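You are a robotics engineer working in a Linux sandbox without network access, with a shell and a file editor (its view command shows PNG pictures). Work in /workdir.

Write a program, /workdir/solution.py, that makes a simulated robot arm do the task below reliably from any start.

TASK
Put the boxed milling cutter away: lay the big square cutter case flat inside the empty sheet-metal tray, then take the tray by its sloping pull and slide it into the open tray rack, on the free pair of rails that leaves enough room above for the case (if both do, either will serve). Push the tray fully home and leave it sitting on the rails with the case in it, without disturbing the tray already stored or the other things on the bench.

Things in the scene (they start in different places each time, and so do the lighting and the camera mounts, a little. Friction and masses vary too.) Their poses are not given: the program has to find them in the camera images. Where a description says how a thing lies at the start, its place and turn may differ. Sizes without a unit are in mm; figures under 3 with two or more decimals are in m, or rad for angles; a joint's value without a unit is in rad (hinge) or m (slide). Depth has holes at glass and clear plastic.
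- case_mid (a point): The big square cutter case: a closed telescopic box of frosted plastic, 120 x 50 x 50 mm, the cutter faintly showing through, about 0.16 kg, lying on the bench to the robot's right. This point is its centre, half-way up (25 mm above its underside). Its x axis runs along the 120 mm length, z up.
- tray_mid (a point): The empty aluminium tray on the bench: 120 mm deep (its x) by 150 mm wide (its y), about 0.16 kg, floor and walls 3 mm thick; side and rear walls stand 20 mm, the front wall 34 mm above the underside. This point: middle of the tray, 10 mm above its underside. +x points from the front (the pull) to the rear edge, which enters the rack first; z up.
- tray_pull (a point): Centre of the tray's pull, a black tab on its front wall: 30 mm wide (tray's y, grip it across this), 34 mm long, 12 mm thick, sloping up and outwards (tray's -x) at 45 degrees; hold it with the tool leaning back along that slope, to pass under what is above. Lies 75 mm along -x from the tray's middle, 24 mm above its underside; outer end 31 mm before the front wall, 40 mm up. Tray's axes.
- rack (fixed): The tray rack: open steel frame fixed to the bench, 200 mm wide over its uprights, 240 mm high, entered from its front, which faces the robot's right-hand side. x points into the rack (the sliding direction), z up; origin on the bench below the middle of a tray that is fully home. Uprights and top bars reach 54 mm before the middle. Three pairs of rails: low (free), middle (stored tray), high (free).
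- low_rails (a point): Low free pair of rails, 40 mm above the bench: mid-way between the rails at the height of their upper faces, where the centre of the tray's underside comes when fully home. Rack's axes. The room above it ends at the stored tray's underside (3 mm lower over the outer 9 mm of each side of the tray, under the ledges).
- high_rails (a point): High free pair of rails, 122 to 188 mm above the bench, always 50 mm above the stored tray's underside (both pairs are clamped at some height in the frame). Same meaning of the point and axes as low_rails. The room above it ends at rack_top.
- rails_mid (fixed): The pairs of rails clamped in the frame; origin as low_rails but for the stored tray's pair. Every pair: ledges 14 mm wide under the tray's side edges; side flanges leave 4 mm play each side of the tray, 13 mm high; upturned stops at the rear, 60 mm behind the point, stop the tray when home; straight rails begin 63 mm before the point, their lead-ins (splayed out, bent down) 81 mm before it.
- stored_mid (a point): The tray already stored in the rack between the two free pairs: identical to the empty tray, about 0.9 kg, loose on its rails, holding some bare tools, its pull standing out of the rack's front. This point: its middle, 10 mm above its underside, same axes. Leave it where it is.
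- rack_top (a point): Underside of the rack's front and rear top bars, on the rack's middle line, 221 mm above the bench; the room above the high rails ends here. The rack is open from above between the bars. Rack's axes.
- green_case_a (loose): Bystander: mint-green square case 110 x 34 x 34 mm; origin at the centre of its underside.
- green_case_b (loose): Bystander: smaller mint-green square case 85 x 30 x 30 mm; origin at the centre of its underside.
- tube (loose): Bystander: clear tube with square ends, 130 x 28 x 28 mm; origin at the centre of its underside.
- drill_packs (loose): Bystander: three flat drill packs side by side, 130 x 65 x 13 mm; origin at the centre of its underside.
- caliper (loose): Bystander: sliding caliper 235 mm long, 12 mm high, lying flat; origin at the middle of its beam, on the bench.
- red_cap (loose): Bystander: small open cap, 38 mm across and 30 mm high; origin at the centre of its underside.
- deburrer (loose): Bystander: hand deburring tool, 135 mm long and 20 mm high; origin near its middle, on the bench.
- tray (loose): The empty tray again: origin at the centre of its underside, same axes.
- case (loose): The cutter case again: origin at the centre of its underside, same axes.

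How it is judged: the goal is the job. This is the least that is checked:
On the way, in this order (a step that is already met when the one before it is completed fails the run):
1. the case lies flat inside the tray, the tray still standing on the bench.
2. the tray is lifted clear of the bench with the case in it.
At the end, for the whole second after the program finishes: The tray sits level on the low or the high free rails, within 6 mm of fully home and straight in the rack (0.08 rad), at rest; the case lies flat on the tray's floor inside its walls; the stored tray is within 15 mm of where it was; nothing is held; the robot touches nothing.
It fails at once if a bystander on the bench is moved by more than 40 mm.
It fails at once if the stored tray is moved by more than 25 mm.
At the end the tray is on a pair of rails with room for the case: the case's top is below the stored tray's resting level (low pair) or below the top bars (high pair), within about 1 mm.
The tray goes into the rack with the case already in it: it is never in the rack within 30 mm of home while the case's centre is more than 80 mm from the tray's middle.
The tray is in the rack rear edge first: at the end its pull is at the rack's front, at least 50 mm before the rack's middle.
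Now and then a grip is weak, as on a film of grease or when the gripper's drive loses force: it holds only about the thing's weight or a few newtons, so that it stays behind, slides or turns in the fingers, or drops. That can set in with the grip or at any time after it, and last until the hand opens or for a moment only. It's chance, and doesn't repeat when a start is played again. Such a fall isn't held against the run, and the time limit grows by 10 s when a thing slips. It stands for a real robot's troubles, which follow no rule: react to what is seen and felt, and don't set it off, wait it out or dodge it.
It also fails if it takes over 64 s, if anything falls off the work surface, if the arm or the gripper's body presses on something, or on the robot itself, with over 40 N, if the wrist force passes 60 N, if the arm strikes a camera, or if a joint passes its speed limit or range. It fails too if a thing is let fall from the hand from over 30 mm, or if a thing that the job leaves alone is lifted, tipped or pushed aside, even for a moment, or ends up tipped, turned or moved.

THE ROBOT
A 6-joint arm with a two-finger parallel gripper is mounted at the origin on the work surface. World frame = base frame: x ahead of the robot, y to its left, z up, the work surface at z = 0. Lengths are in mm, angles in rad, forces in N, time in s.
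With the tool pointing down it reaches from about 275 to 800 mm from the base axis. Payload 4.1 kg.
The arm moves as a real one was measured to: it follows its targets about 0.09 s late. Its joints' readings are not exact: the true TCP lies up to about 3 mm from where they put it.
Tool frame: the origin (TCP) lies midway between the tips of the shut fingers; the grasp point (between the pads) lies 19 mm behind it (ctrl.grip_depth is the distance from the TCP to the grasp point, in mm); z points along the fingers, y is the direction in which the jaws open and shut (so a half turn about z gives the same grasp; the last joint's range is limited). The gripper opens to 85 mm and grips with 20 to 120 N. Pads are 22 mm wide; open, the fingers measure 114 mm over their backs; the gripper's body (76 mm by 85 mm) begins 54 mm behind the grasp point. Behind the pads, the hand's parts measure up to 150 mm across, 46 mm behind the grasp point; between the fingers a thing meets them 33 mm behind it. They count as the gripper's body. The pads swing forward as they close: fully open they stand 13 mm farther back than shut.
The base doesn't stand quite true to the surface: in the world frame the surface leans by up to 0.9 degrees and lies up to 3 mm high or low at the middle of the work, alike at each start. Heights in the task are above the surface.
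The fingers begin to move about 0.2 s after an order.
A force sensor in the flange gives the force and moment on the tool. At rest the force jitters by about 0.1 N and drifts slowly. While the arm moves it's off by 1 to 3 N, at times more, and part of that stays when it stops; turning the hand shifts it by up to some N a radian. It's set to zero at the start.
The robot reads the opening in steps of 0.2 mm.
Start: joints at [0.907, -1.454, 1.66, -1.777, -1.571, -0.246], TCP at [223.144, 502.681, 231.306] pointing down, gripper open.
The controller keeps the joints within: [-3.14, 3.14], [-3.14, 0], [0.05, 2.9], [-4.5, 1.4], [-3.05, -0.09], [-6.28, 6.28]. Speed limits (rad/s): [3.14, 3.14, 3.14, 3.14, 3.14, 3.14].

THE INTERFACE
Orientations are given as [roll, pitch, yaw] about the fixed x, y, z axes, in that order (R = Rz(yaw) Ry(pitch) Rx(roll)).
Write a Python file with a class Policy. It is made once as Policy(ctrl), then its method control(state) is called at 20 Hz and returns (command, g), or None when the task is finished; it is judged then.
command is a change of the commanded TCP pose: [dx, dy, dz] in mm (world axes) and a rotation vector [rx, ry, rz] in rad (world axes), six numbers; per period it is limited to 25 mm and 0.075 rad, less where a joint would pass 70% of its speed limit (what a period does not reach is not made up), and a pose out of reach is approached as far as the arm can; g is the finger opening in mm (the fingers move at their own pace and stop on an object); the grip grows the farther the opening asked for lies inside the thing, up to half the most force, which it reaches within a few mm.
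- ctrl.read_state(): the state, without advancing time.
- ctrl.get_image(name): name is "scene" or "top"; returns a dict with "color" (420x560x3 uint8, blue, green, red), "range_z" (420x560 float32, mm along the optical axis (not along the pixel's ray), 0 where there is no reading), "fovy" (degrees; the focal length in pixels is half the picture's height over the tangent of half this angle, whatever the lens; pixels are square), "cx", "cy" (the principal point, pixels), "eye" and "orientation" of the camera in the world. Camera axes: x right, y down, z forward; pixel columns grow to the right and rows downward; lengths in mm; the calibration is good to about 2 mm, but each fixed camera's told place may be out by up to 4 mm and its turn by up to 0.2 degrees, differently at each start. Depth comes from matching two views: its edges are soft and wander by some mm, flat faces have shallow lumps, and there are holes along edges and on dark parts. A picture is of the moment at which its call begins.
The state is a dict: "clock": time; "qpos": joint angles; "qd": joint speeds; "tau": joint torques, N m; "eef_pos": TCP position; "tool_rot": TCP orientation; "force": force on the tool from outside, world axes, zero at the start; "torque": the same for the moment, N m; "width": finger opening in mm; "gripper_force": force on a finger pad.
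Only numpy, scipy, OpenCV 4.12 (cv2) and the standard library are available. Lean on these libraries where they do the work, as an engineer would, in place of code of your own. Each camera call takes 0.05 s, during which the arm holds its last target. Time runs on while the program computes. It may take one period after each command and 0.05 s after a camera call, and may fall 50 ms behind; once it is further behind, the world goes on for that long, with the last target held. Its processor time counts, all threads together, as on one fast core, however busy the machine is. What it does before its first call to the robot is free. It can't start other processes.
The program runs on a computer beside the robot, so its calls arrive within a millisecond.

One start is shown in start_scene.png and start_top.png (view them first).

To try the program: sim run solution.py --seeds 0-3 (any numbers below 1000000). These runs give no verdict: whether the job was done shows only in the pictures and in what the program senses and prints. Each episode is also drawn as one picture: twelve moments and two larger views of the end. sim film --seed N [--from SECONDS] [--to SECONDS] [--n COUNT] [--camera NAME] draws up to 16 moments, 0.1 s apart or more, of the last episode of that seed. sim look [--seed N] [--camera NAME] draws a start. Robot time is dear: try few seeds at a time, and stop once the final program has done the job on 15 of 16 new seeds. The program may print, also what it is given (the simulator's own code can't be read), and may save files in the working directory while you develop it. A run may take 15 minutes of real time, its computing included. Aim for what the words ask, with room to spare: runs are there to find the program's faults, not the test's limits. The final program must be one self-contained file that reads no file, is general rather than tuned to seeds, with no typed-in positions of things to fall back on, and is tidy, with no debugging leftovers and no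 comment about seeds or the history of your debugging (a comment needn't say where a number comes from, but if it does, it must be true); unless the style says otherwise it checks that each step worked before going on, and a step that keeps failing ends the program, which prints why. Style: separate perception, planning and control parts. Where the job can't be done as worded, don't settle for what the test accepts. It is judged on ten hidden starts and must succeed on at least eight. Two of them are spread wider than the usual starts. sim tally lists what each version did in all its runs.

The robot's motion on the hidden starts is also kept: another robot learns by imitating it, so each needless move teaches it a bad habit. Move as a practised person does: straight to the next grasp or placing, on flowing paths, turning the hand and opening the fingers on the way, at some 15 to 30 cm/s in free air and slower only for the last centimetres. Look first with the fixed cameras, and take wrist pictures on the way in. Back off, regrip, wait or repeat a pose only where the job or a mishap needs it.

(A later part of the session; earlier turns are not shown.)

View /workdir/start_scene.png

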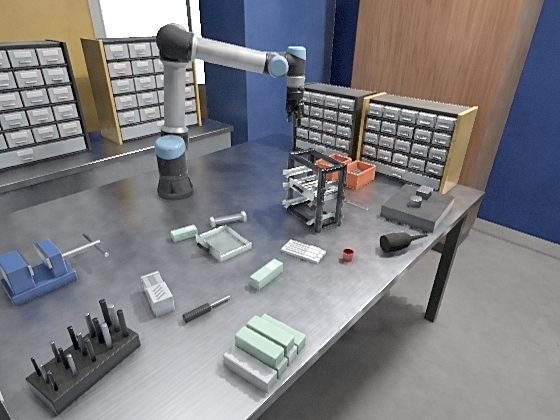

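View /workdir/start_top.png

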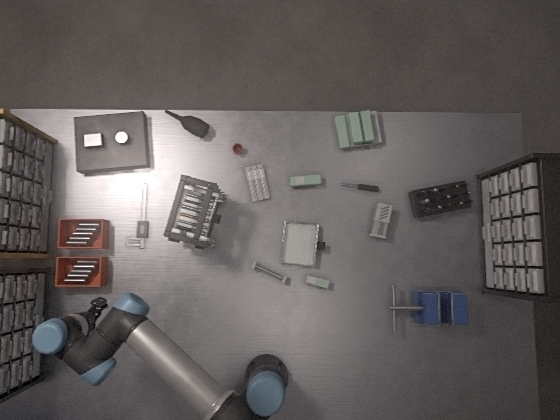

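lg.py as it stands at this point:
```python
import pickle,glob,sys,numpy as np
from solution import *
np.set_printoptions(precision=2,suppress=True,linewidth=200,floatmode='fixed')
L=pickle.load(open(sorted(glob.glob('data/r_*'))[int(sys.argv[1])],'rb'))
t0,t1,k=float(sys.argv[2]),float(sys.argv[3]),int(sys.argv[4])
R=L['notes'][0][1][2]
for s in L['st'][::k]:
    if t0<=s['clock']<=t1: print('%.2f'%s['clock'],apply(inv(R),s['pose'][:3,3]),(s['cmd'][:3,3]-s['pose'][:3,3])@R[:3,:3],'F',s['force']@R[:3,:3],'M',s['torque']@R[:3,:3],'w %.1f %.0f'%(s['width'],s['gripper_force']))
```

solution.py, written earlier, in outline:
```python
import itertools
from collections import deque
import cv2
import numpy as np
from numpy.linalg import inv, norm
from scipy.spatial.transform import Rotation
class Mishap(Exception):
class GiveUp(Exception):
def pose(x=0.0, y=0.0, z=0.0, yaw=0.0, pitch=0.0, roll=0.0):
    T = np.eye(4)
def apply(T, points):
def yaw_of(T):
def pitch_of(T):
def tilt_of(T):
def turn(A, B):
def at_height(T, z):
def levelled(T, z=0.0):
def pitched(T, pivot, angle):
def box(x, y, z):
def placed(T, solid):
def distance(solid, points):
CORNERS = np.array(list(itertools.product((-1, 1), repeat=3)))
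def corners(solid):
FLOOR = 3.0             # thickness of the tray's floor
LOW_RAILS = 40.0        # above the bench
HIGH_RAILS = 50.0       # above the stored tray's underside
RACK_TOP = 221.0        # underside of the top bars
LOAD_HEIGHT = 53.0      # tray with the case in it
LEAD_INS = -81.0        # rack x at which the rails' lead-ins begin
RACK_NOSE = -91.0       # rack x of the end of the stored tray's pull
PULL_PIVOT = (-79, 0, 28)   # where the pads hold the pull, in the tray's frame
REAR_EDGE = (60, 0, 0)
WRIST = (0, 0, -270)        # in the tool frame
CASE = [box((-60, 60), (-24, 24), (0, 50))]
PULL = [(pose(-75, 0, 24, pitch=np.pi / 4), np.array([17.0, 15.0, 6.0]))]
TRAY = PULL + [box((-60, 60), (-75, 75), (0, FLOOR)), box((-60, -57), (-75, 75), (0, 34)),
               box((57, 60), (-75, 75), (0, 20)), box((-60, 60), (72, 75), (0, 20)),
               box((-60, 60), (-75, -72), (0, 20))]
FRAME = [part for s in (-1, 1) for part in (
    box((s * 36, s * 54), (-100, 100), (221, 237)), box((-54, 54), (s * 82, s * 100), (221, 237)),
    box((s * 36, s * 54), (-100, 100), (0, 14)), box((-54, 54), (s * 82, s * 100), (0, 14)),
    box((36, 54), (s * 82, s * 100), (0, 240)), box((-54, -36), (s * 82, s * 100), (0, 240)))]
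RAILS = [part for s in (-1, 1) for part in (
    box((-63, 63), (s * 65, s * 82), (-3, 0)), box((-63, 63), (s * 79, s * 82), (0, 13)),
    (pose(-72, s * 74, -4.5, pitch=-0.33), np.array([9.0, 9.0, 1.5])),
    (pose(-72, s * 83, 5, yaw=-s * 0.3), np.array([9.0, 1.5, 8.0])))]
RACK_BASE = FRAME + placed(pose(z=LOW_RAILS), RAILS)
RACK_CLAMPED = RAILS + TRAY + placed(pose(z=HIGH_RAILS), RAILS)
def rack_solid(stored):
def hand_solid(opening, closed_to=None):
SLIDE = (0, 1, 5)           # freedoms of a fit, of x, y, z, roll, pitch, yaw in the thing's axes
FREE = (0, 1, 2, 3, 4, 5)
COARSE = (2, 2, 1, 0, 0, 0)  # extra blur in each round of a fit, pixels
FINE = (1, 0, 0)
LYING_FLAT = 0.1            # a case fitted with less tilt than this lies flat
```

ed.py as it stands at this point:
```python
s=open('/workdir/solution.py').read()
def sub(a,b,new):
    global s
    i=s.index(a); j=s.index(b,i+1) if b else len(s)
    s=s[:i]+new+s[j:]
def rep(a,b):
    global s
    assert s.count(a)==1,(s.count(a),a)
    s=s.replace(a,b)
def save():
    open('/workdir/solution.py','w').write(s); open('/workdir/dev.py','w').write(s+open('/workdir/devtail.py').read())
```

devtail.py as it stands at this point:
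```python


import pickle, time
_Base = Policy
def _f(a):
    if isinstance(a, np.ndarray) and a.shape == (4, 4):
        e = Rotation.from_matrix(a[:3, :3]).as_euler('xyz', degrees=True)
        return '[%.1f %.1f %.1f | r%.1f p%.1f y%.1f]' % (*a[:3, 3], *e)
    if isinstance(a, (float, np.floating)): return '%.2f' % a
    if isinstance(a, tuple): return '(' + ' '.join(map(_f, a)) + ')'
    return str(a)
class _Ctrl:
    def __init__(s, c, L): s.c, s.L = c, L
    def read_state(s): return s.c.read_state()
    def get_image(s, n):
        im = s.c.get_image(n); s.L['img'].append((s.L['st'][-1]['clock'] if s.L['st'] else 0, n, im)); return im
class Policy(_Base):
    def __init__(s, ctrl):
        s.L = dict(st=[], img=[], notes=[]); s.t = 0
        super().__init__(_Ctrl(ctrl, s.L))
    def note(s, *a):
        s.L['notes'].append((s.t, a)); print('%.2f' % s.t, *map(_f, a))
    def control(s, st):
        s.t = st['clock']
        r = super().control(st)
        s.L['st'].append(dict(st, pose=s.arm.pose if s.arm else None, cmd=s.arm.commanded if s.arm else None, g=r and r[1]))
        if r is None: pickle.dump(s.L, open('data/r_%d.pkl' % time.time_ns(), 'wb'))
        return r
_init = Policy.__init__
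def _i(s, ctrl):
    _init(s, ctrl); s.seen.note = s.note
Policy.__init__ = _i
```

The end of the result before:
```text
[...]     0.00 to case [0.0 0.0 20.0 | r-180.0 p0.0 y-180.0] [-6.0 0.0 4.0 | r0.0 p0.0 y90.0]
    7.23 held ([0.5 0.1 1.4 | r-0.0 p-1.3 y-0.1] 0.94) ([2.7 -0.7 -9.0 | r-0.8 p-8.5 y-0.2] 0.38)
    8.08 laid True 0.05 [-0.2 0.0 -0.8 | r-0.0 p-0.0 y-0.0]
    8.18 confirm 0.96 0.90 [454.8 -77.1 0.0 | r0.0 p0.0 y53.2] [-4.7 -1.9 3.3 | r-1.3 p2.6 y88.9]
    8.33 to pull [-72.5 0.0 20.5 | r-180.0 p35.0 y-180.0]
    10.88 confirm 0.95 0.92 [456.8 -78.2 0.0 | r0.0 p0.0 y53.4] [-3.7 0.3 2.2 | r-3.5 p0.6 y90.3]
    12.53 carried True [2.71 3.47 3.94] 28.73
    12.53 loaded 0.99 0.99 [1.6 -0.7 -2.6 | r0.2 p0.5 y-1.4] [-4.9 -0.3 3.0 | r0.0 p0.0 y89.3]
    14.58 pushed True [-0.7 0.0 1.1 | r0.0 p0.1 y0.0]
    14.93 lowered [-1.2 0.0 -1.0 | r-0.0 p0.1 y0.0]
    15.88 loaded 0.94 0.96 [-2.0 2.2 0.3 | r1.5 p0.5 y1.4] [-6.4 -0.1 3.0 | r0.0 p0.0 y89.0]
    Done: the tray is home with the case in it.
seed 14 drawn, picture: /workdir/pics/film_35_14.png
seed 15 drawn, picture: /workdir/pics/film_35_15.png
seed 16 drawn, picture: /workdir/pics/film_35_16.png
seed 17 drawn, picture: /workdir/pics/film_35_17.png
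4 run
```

```bash
cd /workdir; cat > lg.py <<'E'
import pickle,glob,sys,numpy as np
from solution import *
np.set_printoptions(precision=2,suppress=True,linewidth=200,floatmode='fixed')
for f in sorted(glob.glob('data/r_*'))[::-1]:
    L=pickle.load(open(f,'rb'))
    if abs(L['notes'][0][1][1]-float(sys.argv[1]))<0.011: break
else: sys.exit('none')
t0,t1,k=float(sys.argv[2]),float(sys.argv[3]),int(sys.argv[4])
R=L['notes'][0][1][2]
for s in L['st'][::k]:
    if t0<=s['clock']<=t1: print('%.2f'%s['clock'],apply(inv(R),s['pose'][:3,3]),'F',s['force']@R[:3,:3],'M',s['torque']@R[:3,:3],'w %.1f %.0f'%(s['width'],s['gripper_force']))
E
python3 lg.py 122.97 9.6 12.5 1; echo; python3 lg.py 117.34 8.6 9.6 1;  python3 lg.py 117.34 4.4 5.1 1; sim film --seed 11 --from 12.6 --to 14.4 --n 12 --camera scene
```

```text
9.61 [-447.49 -130.10   20.57] F [1.76 0.28 0.36] M [0.12 1.16 0.02] w 52.0 0
9.76 [-447.46 -130.20   20.47] F [1.34 0.35 1.03] M [0.11 1.17 0.02] w 46.1 0
9.81 [-447.47 -130.25   20.52] F [0.25 0.13 0.99] M [-0.01  1.23 -0.10] w 38.8 1
9.86 [-447.51 -130.32   20.57] F [ 1.16 -0.75  1.25] M [-0.04  1.09 -0.15] w 31.3 0
9.91 [-447.54 -130.48   20.82] F [1.76 0.47 2.14] M [-0.32  0.74  0.10] w 28.7 60
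9.96 [-447.52 -130.44   20.79] F [1.15 0.55 2.87] M [-0.33  0.72  0.08] w 28.7 60
10.01 [-447.49 -130.42   20.84] F [ 1.95 -0.22  1.17] M [-0.41  0.87 -0.07] w 28.7 60
10.06 [-447.45 -130.29   21.32] F [ 1.74 -0.76 -2.42] M [-0.07  1.58 -0.11] w 28.7 60
10.11 [-447.46 -130.05   23.01] F [ 1.39 -0.67 -4.28] M [ 0.22  2.22 -0.01] w 28.7 60
10.16 [-447.53 -129.94   26.58] F [ 1.40  0.08 -5.18] M [0.26 2.24 0.02] w 28.7 60
10.21 [-447.63 -130.03   32.20] F [ 1.21  0.29 -5.12] M [0.24 2.26 0.01] w 28.7 60
10.26 [-447.80 -130.26   39.12] F [ 1.43 -0.12 -3.99] M [ 0.22  2.19 -0.00] w 28.7 60
10.31 [-447.99 -130.47   46.52] F [ 1.94 -0.59 -5.27] M [ 0.22  2.15 -0.01] w 28.7 60
10.36 [-448.03 -130.57   54.12] F [ 0.31  0.32 -3.90] M [ 0.16  2.21 -0.08] w 28.7 60
10.41 [-447.20 -130.13   61.50] F [-0.40 -1.28 -2.86] M [ 0.14  2.13 -0.08] w 28.7 60
10.46 [-444.88 -128.80   67.59] F [ 0.66 -0.45 -2.89] M [ 0.12  2.11 -0.11] w 28.7 60
10.51 [-440.75 -126.41   71.70] F [-0.84 -0.85 -1.26] M [ 0.05  2.10 -0.16] w 28.7 60
10.56 [-434.56 -122.64   73.61] F [ 0.03 -0.81 -1.97] M [ 0.08  2.15 -0.10] w 28.7 60
10.61 [-426.55 -117.76   73.91] F [-0.05 -0.50 -2.92] M [ 0.13  2.18 -0.08] w 28.7 60
10.66 [-417.53 -112.28   73.58] F [ 1.53 -0.74 -4.00] M [ 0.20  2.15 -0.01] w 28.7 60
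10.71 [-408.21 -106.62   73.13] F [ 1.14 -1.03 -3.89] M [0.17 2.14 0.02] w 28.7 60
10.76 [-398.84 -100.96   72.66] F [ 2.15 -0.39 -4.20] M [0.16 2.14 0.00] w 28.7 60
10.81 [-389.45  -95.27   72.18] F [ 0.95 -0.47 -3.60] M [ 0.14  2.14 -0.01] w 28.7 60
10.86 [-380.11  -89.59   71.71] F [ 1.71 -1.09 -3.57] M [0.13 2.13 0.01] w 28.7 60
10.91 [-370.75  -83.92   71.25] F [ 1.72 -0.01 -2.44] M [0.12 2.14 0.00] w 28.7 60
10.96 [-361.41  -78.25   70.79] F [ 1.54 -0.65 -3.86] M [0.14 2.16 0.02] w 28.7 60
11.01 [-352.07  -72.57   70.29] F [ 2.14 -1.24 -3.25] M [0.14 2.14 0.02] w 28.7 60
11.06 [-342.72  -66.93   69.86] F [ 1.08 -1.01 -2.70] M [ 0.11  2.14 -0.01] w 28.7 60
11.11 [-333.33  -61.31   69.47] F [ 2.03 -0.42 -0.46] M [0.14 1.31 0.16] w 28.7 59
11.16 [-324.10  -55.52   68.82] F [-2.21  0.31 -8.01] M [ 0.12  3.83 -0.04] w 28.7 60
11.21 [-314.65  -49.89   68.43] F [ 1.76 -0.75 -4.25] M [ 0.04  2.19 -0.03] w 28.7 60
11.26 [-305.35  -44.23   67.94] F [ 1.80 -0.48 -3.27] M [ 0.06  1.95 -0.00] w 28.7 60
11.31 [-295.99  -38.55   67.48] F [ 0.57 -0.70 -3.21] M [0.06 2.13 0.01] w 28.7 60
11.36 [-286.64  -32.88   66.99] F [ 0.58 -0.88 -2.37] M [ 0.06  2.15 -0.02] w 28.7 60
11.41 [-277.31  -27.21   66.53] F [ 1.93 -0.41 -3.26] M [0.06 2.15 0.02] w 28.7 60
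11.46 [-267.96  -21.55   66.06] F [ 1.40  0.11 -3.56] M [0.04 2.13 0.01] w 28.7 60
11.51 [-258.83  -15.99   65.60] F [ 1.83  0.89 -2.83] M [0.06 2.05 0.06] w 28.7 60
11.56 [-250.55  -10.93   65.17] F [ 2.08  0.22 -3.73] M [0.10 2.00 0.08] w 28.7 60
11.61 [-243.70   -6.74   64.83] F [ 2.99  0.48 -3.43] M [0.12 2.00 0.11] w 28.7 60
11.66 [-238.50   -3.57   64.58] F [ 2.51  0.52 -3.92] M [0.11 1.99 0.08] w 28.7 60
11.71 [-234.99   -1.41   64.41] F [ 2.45  0.17 -3.50] M [0.10 2.00 0.10] w 28.7 60
11.76 [-233.11   -0.27   64.32] F [ 1.99  0.18 -3.68] M [0.06 2.04 0.06] w 28.7 60
11.81 [-232.47    0.08   64.31] F [ 1.34 -0.17 -3.98] M [0.03 2.10 0.04] w 28.7 60
11.96 [-232.34    0.20   64.27] F [ 1.27 -0.12 -4.29] M [0.03 2.13 0.00] w 28.7 60
12.01 [-232.34    0.10   64.36] F [ 1.15 -0.18 -3.63] M [ 0.02  2.11 -0.01] w 28.7 60
12.06 [-232.27   -0.12   64.59] F [ 1.62 -0.25 -3.97] M [0.04 2.12 0.02] w 28.7 60
12.11 [-232.33   -0.55   64.93] F [ 1.55 -0.05 -3.56] M [0.02 2.16 0.03] w 28.7 60
12.16 [-232.47   -1.21   65.46] F [ 2.13  0.42 -3.40] M [0.02 2.21 0.02] w 28.7 60
12.21 [-232.72   -2.04   66.05] F [ 1.30 -0.04 -3.85] M [-0.00  2.26  0.00] w 28.7 60
12.26 [-233.09   -2.92   66.57] F [ 1.79 -0.15 -3.72] M [-0.03  2.36  0.00] w 28.7 60
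12.31 [-233.44   -3.65   66.96] F [ 1.11  0.08 -3.56] M [-0.03  2.42 -0.02] w 28.7 60
12.36 [-233.67   -4.15   67.22] F [ 1.16 -0.19 -3.22] M [-0.03  2.45 -0.02] w 28.7 60
12.41 [-233.82   -4.46   67.43] F [ 0.72  0.00 -3.31] M [-0.01  2.45 -0.02] w 28.7 60
12.46 [-233.82   -4.57   67.50] F [ 1.44 -0.38 -3.24] M [-0.02  2.45  0.01] w 28.7 60

8.62 [-335.51  -29.89   88.89] F [ 1.53  1.02 -0.49] M [ 0.09 -0.09 -0.00] w 49.3 62
8.67 [-325.63  -24.80   88.48] F [ 1.86  0.48 -0.08] M [ 0.09 -0.14 -0.00] w 49.3 62
8.77 [-314.12  -18.61   85.64] F [ 0.13  0.68 -1.02] M [ 0.02  0.05 -0.02] w 49.1 68
8.82 [-310.74  -17.10   82.69] F [ 0.96 -0.38 -0.64] M [ 0.01 -0.02  0.01] w 49.6 27
8.87 [-307.60  -15.58   77.29] F [ 1.79  0.68 -0.62] M [ 0.09 -0.11  0.01] w 49.8 13
8.92 [-305.81  -14.47   70.45] F [ 1.62  0.72 -2.47] M [ 0.08 -0.09  0.01] w 49.0 68
8.97 [-305.14  -13.94   63.76] F [ 1.30  0.53 -2.23] M [ 0.05 -0.01 -0.01] w 49.0 68
9.02 [-304.96  -13.81   57.56] F [ 1.42 -0.33 -1.52] M [0.05 0.01 0.02] w 49.0 68
9.07 [-304.92  -13.81   51.54] F [ 0.45 -0.71 -1.10] M [0.04 0.04 0.03] w 49.0 68
9.12 [-304.94  -13.81   45.56] F [ 0.62 -0.48 -1.50] M [0.02 0.01 0.00] w 49.0 68
9.17 [-304.96  -13.79   39.67] F [ 1.46  0.07 -1.94] M [-0.01  0.01 -0.01] w 49.0 68
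9.22 [-304.97  -13.68   34.50] F [ 1.10 -0.65 -3.01] M [0.03 0.03 0.01] w 49.0 68
9.27 [-305.02  -13.54   30.73] F [ 0.90  0.17 -3.27] M [0.02 0.02 0.01] w 49.0 68
9.32 [-305.01  -13.62   28.64] F [0.13 0.90 0.66] M [0.08 0.01 0.00] w 49.0 68
9.37 [-304.88  -14.22   27.86] F [-0.09  2.27 14.34] M [ 0.06 -0.21  0.05] w 49.0 70
9.42 [-304.76  -14.80   27.55] F [-0.45  3.01 19.06] M [ 0.06 -0.34  0.08] w 49.1 70
9.47 [-304.64  -14.95   27.98] F [ 2.45 -1.36  6.71] M [-0.74 -0.68  0.01] w 49.0 69
4.42 [-534.91 -135.11   19.94] F [ 1.12 -0.01  0.33] M [ 0.01  0.05 -0.00] w 66.3 0
4.47 [-534.91 -135.13   19.98] F [1.20 0.17 0.68] M [0.01 0.03 0.00] w 59.0 0
4.52 [-534.94 -135.19   20.03] F [ 1.84 -0.16  1.20] M [-0.03 -0.10  0.00] w 51.7 0
4.57 [-535.05 -135.53   20.40] F [0.61 0.02 3.57] M [-0.07 -0.01 -0.01] w 49.3 62
4.62 [-535.04 -135.49   20.38] F [ 0.76 -0.19  5.66] M [-0.03 -0.01  0.01] w 49.3 62
4.67 [-535.02 -135.44   20.42] F [ 0.69 -0.59  2.04] M [-0.15  0.03  0.00] w 49.3 62
4.72 [-534.93 -135.09   20.78] F [ 0.38  0.17 -2.92] M [ 0.01  0.02 -0.02] w 49.1 67
4.77 [-534.84 -134.83   22.58] F [ 0.99  1.13 -3.48] M [-0.01  0.02 -0.02] w 49.1 66
4.82 [-534.82 -134.76   26.34] F [ 0.68  0.03 -2.43] M [ 0.00  0.00 -0.02] w 49.8 14
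4.87 [-534.83 -134.79   32.13] F [ 1.62  0.21 -1.97] M [-0.01  0.03 -0.01] w 49.8 8
4.92 [-534.86 -134.85   39.93] F [ 1.39  0.47 -1.80] M [ 0.06 -0.05  0.01] w 49.8 6
4.97 [-534.84 -134.92   49.48] F [ 1.46  0.25 -1.26] M [ 0.05 -0.02 -0.00] w 49.8 3
5.02 [-534.60 -135.00   59.99] F [0.12 0.09 0.05] M [-0.03  0.11  0.02] w 42.7 0
5.07 [-533.69 -134.76   69.48] F [ 0.47 -0.44  2.33] M [ 0.02 -0.05 -0.01] w 38.3 0
picture: /workdir/pics/part_0_11.png
```

View /workdir/pics/part_0_11.png

View /workdir/pics/film_31_11.png

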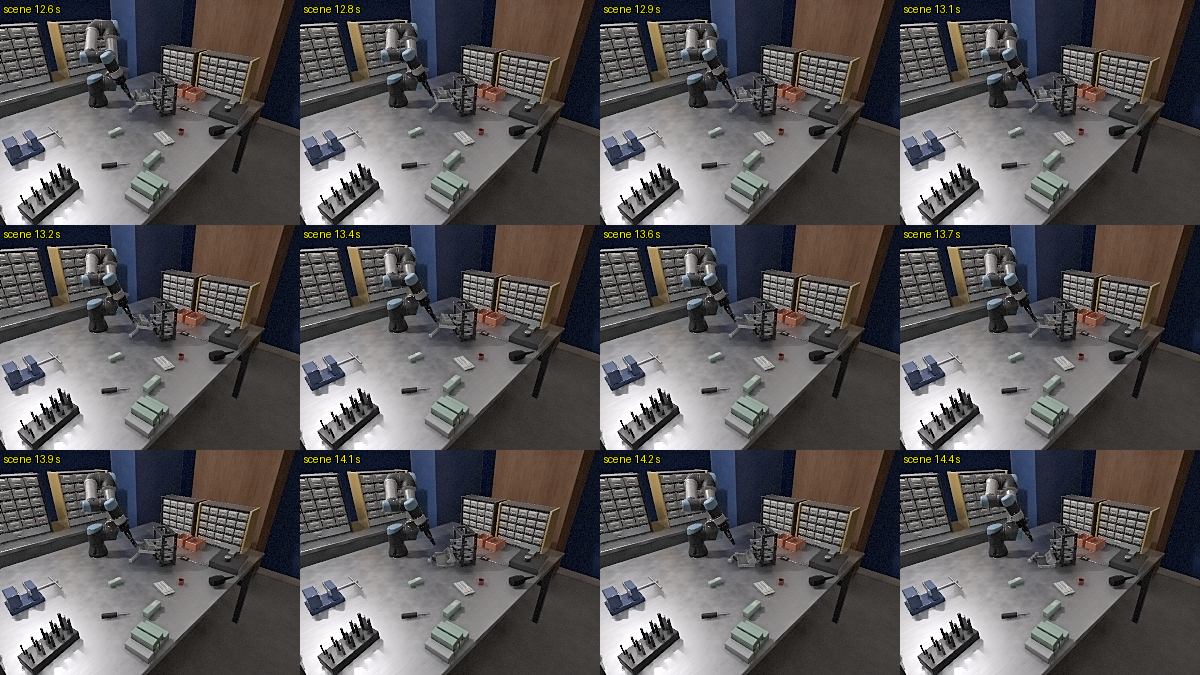

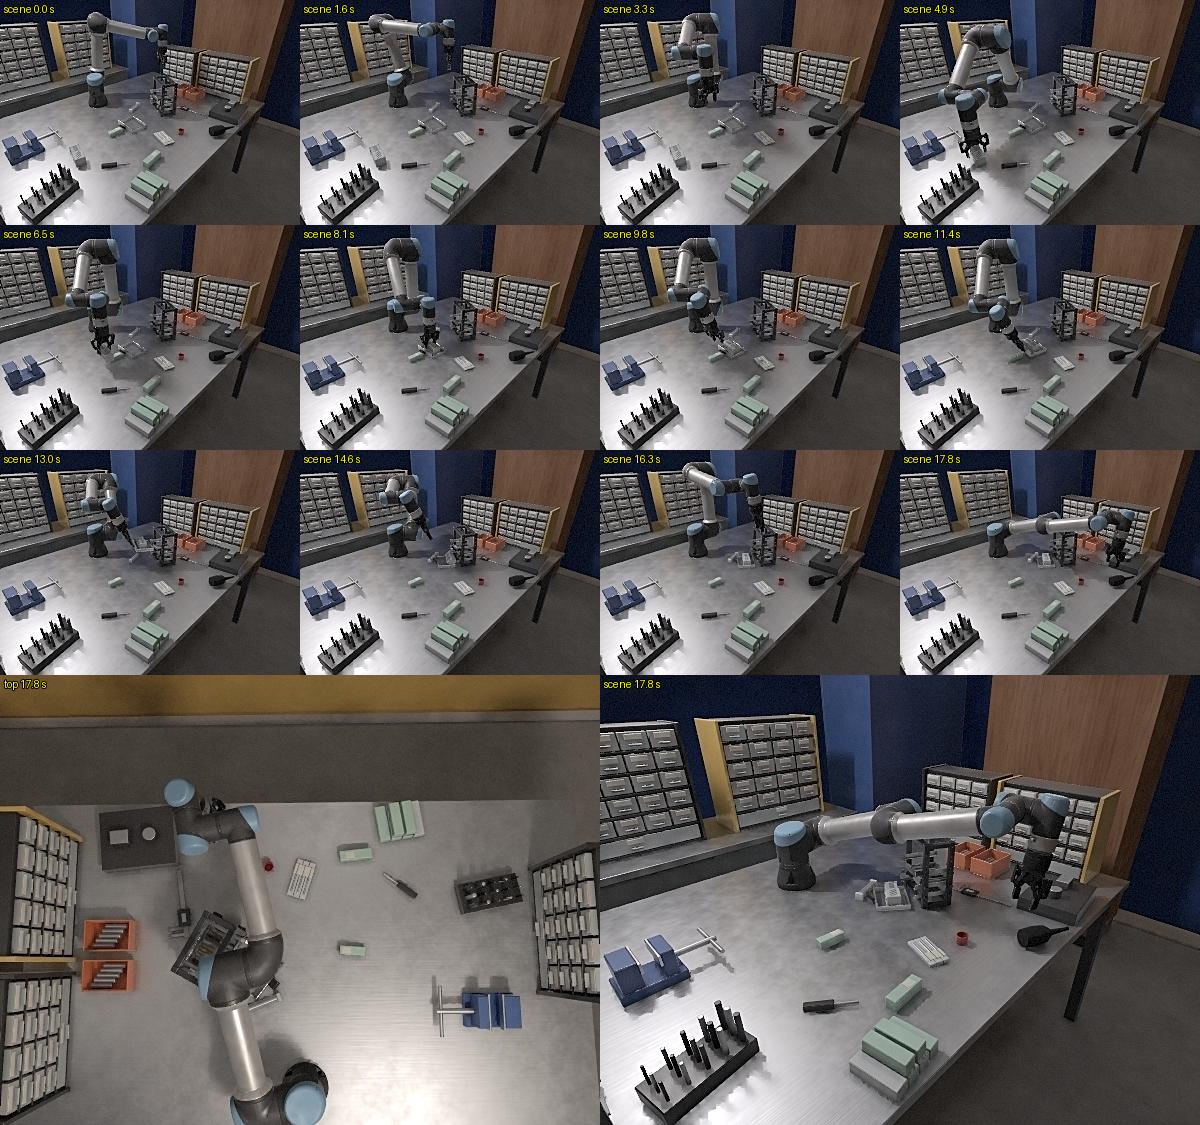

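```bash
cd /workdir; python3 - <<'E'
t=open('devtail.py').read()
t=t.replace("        r = super().control(st)\n","        r = super().control(st)\n        if STOP_ON and any(n[1][0] == STOP_ON and n[0] < s.t - 0.3 for n in s.L['notes']): r = None\n")
t=t.replace("_Base = Policy","_Base = Policy\nSTOP_ON = None")
open('devtail.py','w').write(t)
E
cat solution.py devtail.py | sed "s/^STOP_ON = None/STOP_ON = 'pushed'/" > dev.py; sim run dev.py --seeds 11; python3 lg.py 76.40 10.7 14 1
```

```text
seed 11: ran (16.58 s, 0.23 s of it while the program computed)
  peaks (forces smoothed over 0.04 s; joint_speed as a share of its limit): {'wrist_N': 12.38, 'joint_speed': 0.27}
  printed:
    0.00 start 76.40 [434.1 285.7 0.0 | r0.0 p0.0 y60.9] [433.5 -28.5 0.0 | r0.0 p0.0 y84.5] [473.7 -429.6 0.0 | r0.0 p0.0 y166.6] 126.40
    0.00 to case [0.0 0.0 20.0 | r-180.0 p0.0 y-180.0] [-6.0 0.0 4.0 | r0.0 p0.0 y90.0]
    7.18 held ([-0.2 1.6 0.8 | r0.0 p-1.5 y2.2] 0.95) ([1.9 -1.1 -5.6 | r-5.3 p-6.0 y3.4] 0.59)
    8.03 laid True 0.71 [-0.1 -0.0 -0.8 | r0.0 p-0.0 y0.0]
    8.13 confirm 0.92 0.92 [432.4 -29.6 0.0 | r0.0 p0.0 y84.7] [-10.0 -1.6 2.8 | r5.3 p3.2 y89.3]
    8.28 to pull [-73.5 0.0 26.5 | r-180.0 p25.0 y-180.0]
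    10.78 confirm 0.96 0.93 [434.2 -28.7 0.0 | r0.0 p0.0 y85.5] [-7.6 -0.1 2.3 | r-2.6 p3.4 y87.8]
    12.93 carried True [2.54 3.3  4.03] 28.05
    12.93 loaded 0.99 0.98 [-1.0 0.0 -4.0 | r0.8 p1.6 y-2.0] [-8.3 1.0 3.0 | r0.0 p0.0 y88.6]
    14.93 pushed True [-2.4 0.0 0.9 | r0.0 p0.1 y-0.0]
    15.23 lowered [-2.8 0.1 -0.8 | r0.0 p0.2 y-0.0]
seed 11 drawn, picture: /workdir/pics/film_36_11.png
1 run
10.73 [-344.01 -181.50   27.44] F [ 0.97  0.03 -0.22] M [-0.29  0.63 -0.01] w 52.0 0
10.78 [-343.70 -181.34   26.71] F [0.67 0.20 0.18] M [-0.28  0.64 -0.00] w 52.0 0
10.93 [-343.64 -181.42   26.51] F [ 0.87 -0.15  0.51] M [-0.27  0.64  0.01] w 46.1 0
10.98 [-343.63 -181.50   26.55] F [ 0.84 -0.51  0.99] M [-0.40  0.60 -0.06] w 38.8 0
11.03 [-343.64 -181.51   26.55] F [ 1.01 -0.53  1.14] M [-0.38  0.57 -0.07] w 31.3 0
11.08 [-343.58 -181.69   26.75] F [1.17 1.36 7.61] M [ 0.27 -0.24  0.17] w 28.2 60
11.13 [-343.53 -181.66   26.79] F [1.39 1.37 7.88] M [ 0.22 -0.27  0.13] w 28.2 60
11.18 [-343.52 -181.62   26.87] F [2.41 1.04 5.37] M [-0.02 -0.28  0.02] w 28.2 60
11.23 [-343.55 -181.43   27.33] F [ 0.87 -0.25 -1.94] M [-0.55  0.79 -0.07] w 28.2 59
11.28 [-343.50 -181.30   29.16] F [ 0.98 -0.42 -3.08] M [-0.52  0.98 -0.01] w 28.2 59
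11.33 [-343.40 -181.31   32.81] F [ 1.58  0.61 -4.44] M [-0.58  1.39 -0.00] w 28.2 59
11.38 [-343.24 -181.47   38.30] F [ 1.09  1.21 -4.00] M [-0.56  1.29  0.00] w 28.1 59
11.43 [-342.99 -181.83   45.08] F [ 0.52  1.44 -2.96] M [-0.52  1.17 -0.01] w 28.1 59
11.48 [-342.75 -182.18   52.35] F [ 1.07  1.03 -3.38] M [-0.55  1.25 -0.02] w 28.1 59
11.53 [-342.41 -182.36   59.87] F [ 0.74  0.09 -4.16] M [-0.61  1.24 -0.04] w 28.1 59
11.58 [-341.60 -181.79   67.77] F [-0.02  0.12 -3.46] M [-0.69  1.29 -0.07] w 28.1 59
11.63 [-340.03 -179.81   75.23] F [ 1.04 -1.36 -1.44] M [-0.71  1.23 -0.09] w 28.1 59
11.68 [-337.42 -175.83   81.40] F [ 0.36 -1.29 -2.29] M [-0.73  1.27 -0.11] w 28.1 59
11.73 [-333.72 -169.76   86.19] F [ 0.69 -1.24 -2.42] M [-0.63  1.23 -0.06] w 28.1 59
11.78 [-329.28 -162.17   90.00] F [ 1.58 -0.17 -1.65] M [-0.54  1.23 -0.03] w 28.1 59
11.83 [-324.55 -154.01   93.47] F [ 1.11 -0.60 -2.53] M [-0.46  1.24 -0.01] w 28.1 59
11.88 [-319.77 -145.80   96.87] F [ 0.93  0.05 -3.23] M [-0.44  1.23  0.00] w 28.1 59
11.93 [-314.96 -137.56  100.25] F [ 1.06  0.88 -3.08] M [-0.42  1.26  0.00] w 28.1 59
11.98 [-310.17 -129.36  103.65] F [ 2.31  0.53 -2.59] M [-0.38  1.27 -0.03] w 28.1 59
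12.03 [-305.39 -121.16  107.02] F [ 1.93  1.06 -2.26] M [-0.34  1.27 -0.01] w 28.1 59
12.08 [-300.59 -112.95  110.40] F [ 0.76  0.24 -1.42] M [-0.34  1.28  0.00] w 28.1 59
12.13 [-295.78 -104.75  113.77] F [ 1.41  0.41 -1.85] M [-0.33  1.27 -0.01] w 28.1 59
12.18 [-290.98  -96.53  117.14] F [ 1.11  1.18 -3.07] M [-0.30  1.28 -0.02] w 28.1 59
12.23 [-286.20  -88.34  120.53] F [ 0.96  0.51 -2.40] M [-0.27  1.30 -0.03] w 28.1 59
12.28 [-281.40  -80.12  123.89] F [ 0.63  0.60 -2.47] M [-0.23  1.29 -0.02] w 28.1 59
12.33 [-276.61  -71.92  127.25] F [ 0.52 -0.08 -2.81] M [-0.21  1.30  0.00] w 28.1 59
12.38 [-271.82  -63.71  130.61] F [ 0.68  0.83 -2.62] M [-0.20  1.29 -0.01] w 28.1 59
12.43 [-267.02  -55.51  133.98] F [ 1.33  1.14 -3.16] M [-0.17  1.31 -0.01] w 28.1 59
12.48 [-262.22  -47.31  137.34] F [ 0.48  1.05 -2.59] M [-0.14  1.32 -0.02] w 28.1 59
12.53 [-257.44  -39.12  140.71] F [-0.40  0.81 -2.16] M [-0.10  1.31 -0.02] w 28.1 59
12.58 [-252.66  -30.95  144.08] F [ 1.14 -0.15 -3.10] M [-0.09  1.30 -0.01] w 28.1 59
12.63 [-247.99  -22.98  147.35] F [ 1.43  1.55 -2.95] M [0.03 1.23 0.03] w 28.1 59
12.68 [-243.81  -15.79  150.25] F [ 0.91  0.88 -3.12] M [0.10 1.21 0.05] w 28.1 59
12.73 [-240.35   -9.88  152.69] F [ 1.65  1.33 -2.61] M [0.11 1.21 0.06] w 28.1 59
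12.78 [-237.72   -5.37  154.53] F [ 2.01  1.46 -2.48] M [0.14 1.18 0.07] w 28.1 59
12.83 [-235.95   -2.34  155.82] F [ 1.58  1.77 -2.09] M [0.16 1.20 0.08] w 28.1 59
12.88 [-235.00   -0.67  156.46] F [ 2.17  1.32 -2.42] M [0.12 1.22 0.03] w 28.1 59
12.93 [-234.65   -0.05  156.68] F [ 1.67  1.59 -2.93] M [0.05 1.27 0.01] w 28.1 59
13.08 [-234.49    0.16  156.71] F [ 1.27  1.19 -3.29] M [ 0.03  1.36 -0.03] w 28.1 59
13.13 [-233.86    0.16  156.76] F [ 0.86  1.27 -2.99] M [ 0.02  1.44 -0.00] w 28.1 59
13.18 [-231.97    0.08  157.03] F [ 0.38  0.57 -2.63] M [ 0.02  1.46 -0.03] w 28.1 59
13.23 [-228.63    0.05  157.43] F [ 0.29  1.47 -3.18] M [ 0.00  1.42 -0.03] w 28.1 59
13.28 [-224.44    0.04  157.88] F [ 0.32  1.54 -2.65] M [ 0.01  1.39 -0.03] w 28.1 59
13.33 [-219.88    0.04  158.26] F [ 1.01  0.62 -3.02] M [ 0.02  1.38 -0.02] w 28.1 59
13.38 [-215.28    0.02  158.49] F [ 0.65  0.25 -3.11] M [ 0.02  1.32 -0.02] w 28.1 59
13.43 [-211.09    0.09  158.55] F [ 1.98  0.37 -3.06] M [ 0.02  1.34 -0.02] w 28.1 59
13.48 [-207.20    0.12  158.57] F [ 0.25  0.43 -2.95] M [ 0.01  1.37 -0.04] w 28.1 59
13.53 [-203.43    0.12  158.58] F [ 0.86  1.03 -2.40] M [ 0.02  1.37 -0.02] w 28.1 59
13.58 [-199.73    0.12  158.57] F [ 0.16  1.02 -2.70] M [ 0.01  1.37 -0.03] w 28.1 59
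13.63 [-196.01    0.13  158.57] F [ 0.01  0.83 -2.76] M [ 0.00  1.38 -0.04] w 28.1 59
13.68 [-192.27    0.13  158.57] F [ 0.63  0.98 -3.32] M [ 0.02  1.39 -0.02] w 28.1 59
13.73 [-188.29    0.11  158.57] F [ 0.21  0.66 -3.03] M [ 0.04  1.47 -0.02] w 28.1 59
13.78 [-183.38    0.05  158.58] F [ 0.90  1.33 -2.93] M [ 0.03  1.46 -0.03] w 28.1 59
13.83 [-177.57    0.01  158.61] F [ 0.25  1.43 -2.96] M [ 0.02  1.41 -0.03] w 28.1 59
13.88 [-171.31    0.02  158.60] F [ 1.67 -0.05 -3.03] M [ 0.01  1.40 -0.02] w 28.1 59
13.93 [-164.94    0.04  158.58] F [ 1.22  1.39 -2.29] M [ 0.00  1.38 -0.02] w 28.1 59
13.98 [-158.51    0.06  158.57] F [ 1.16  0.49 -2.86] M [ 0.02  1.37 -0.03] w 28.1 59
```

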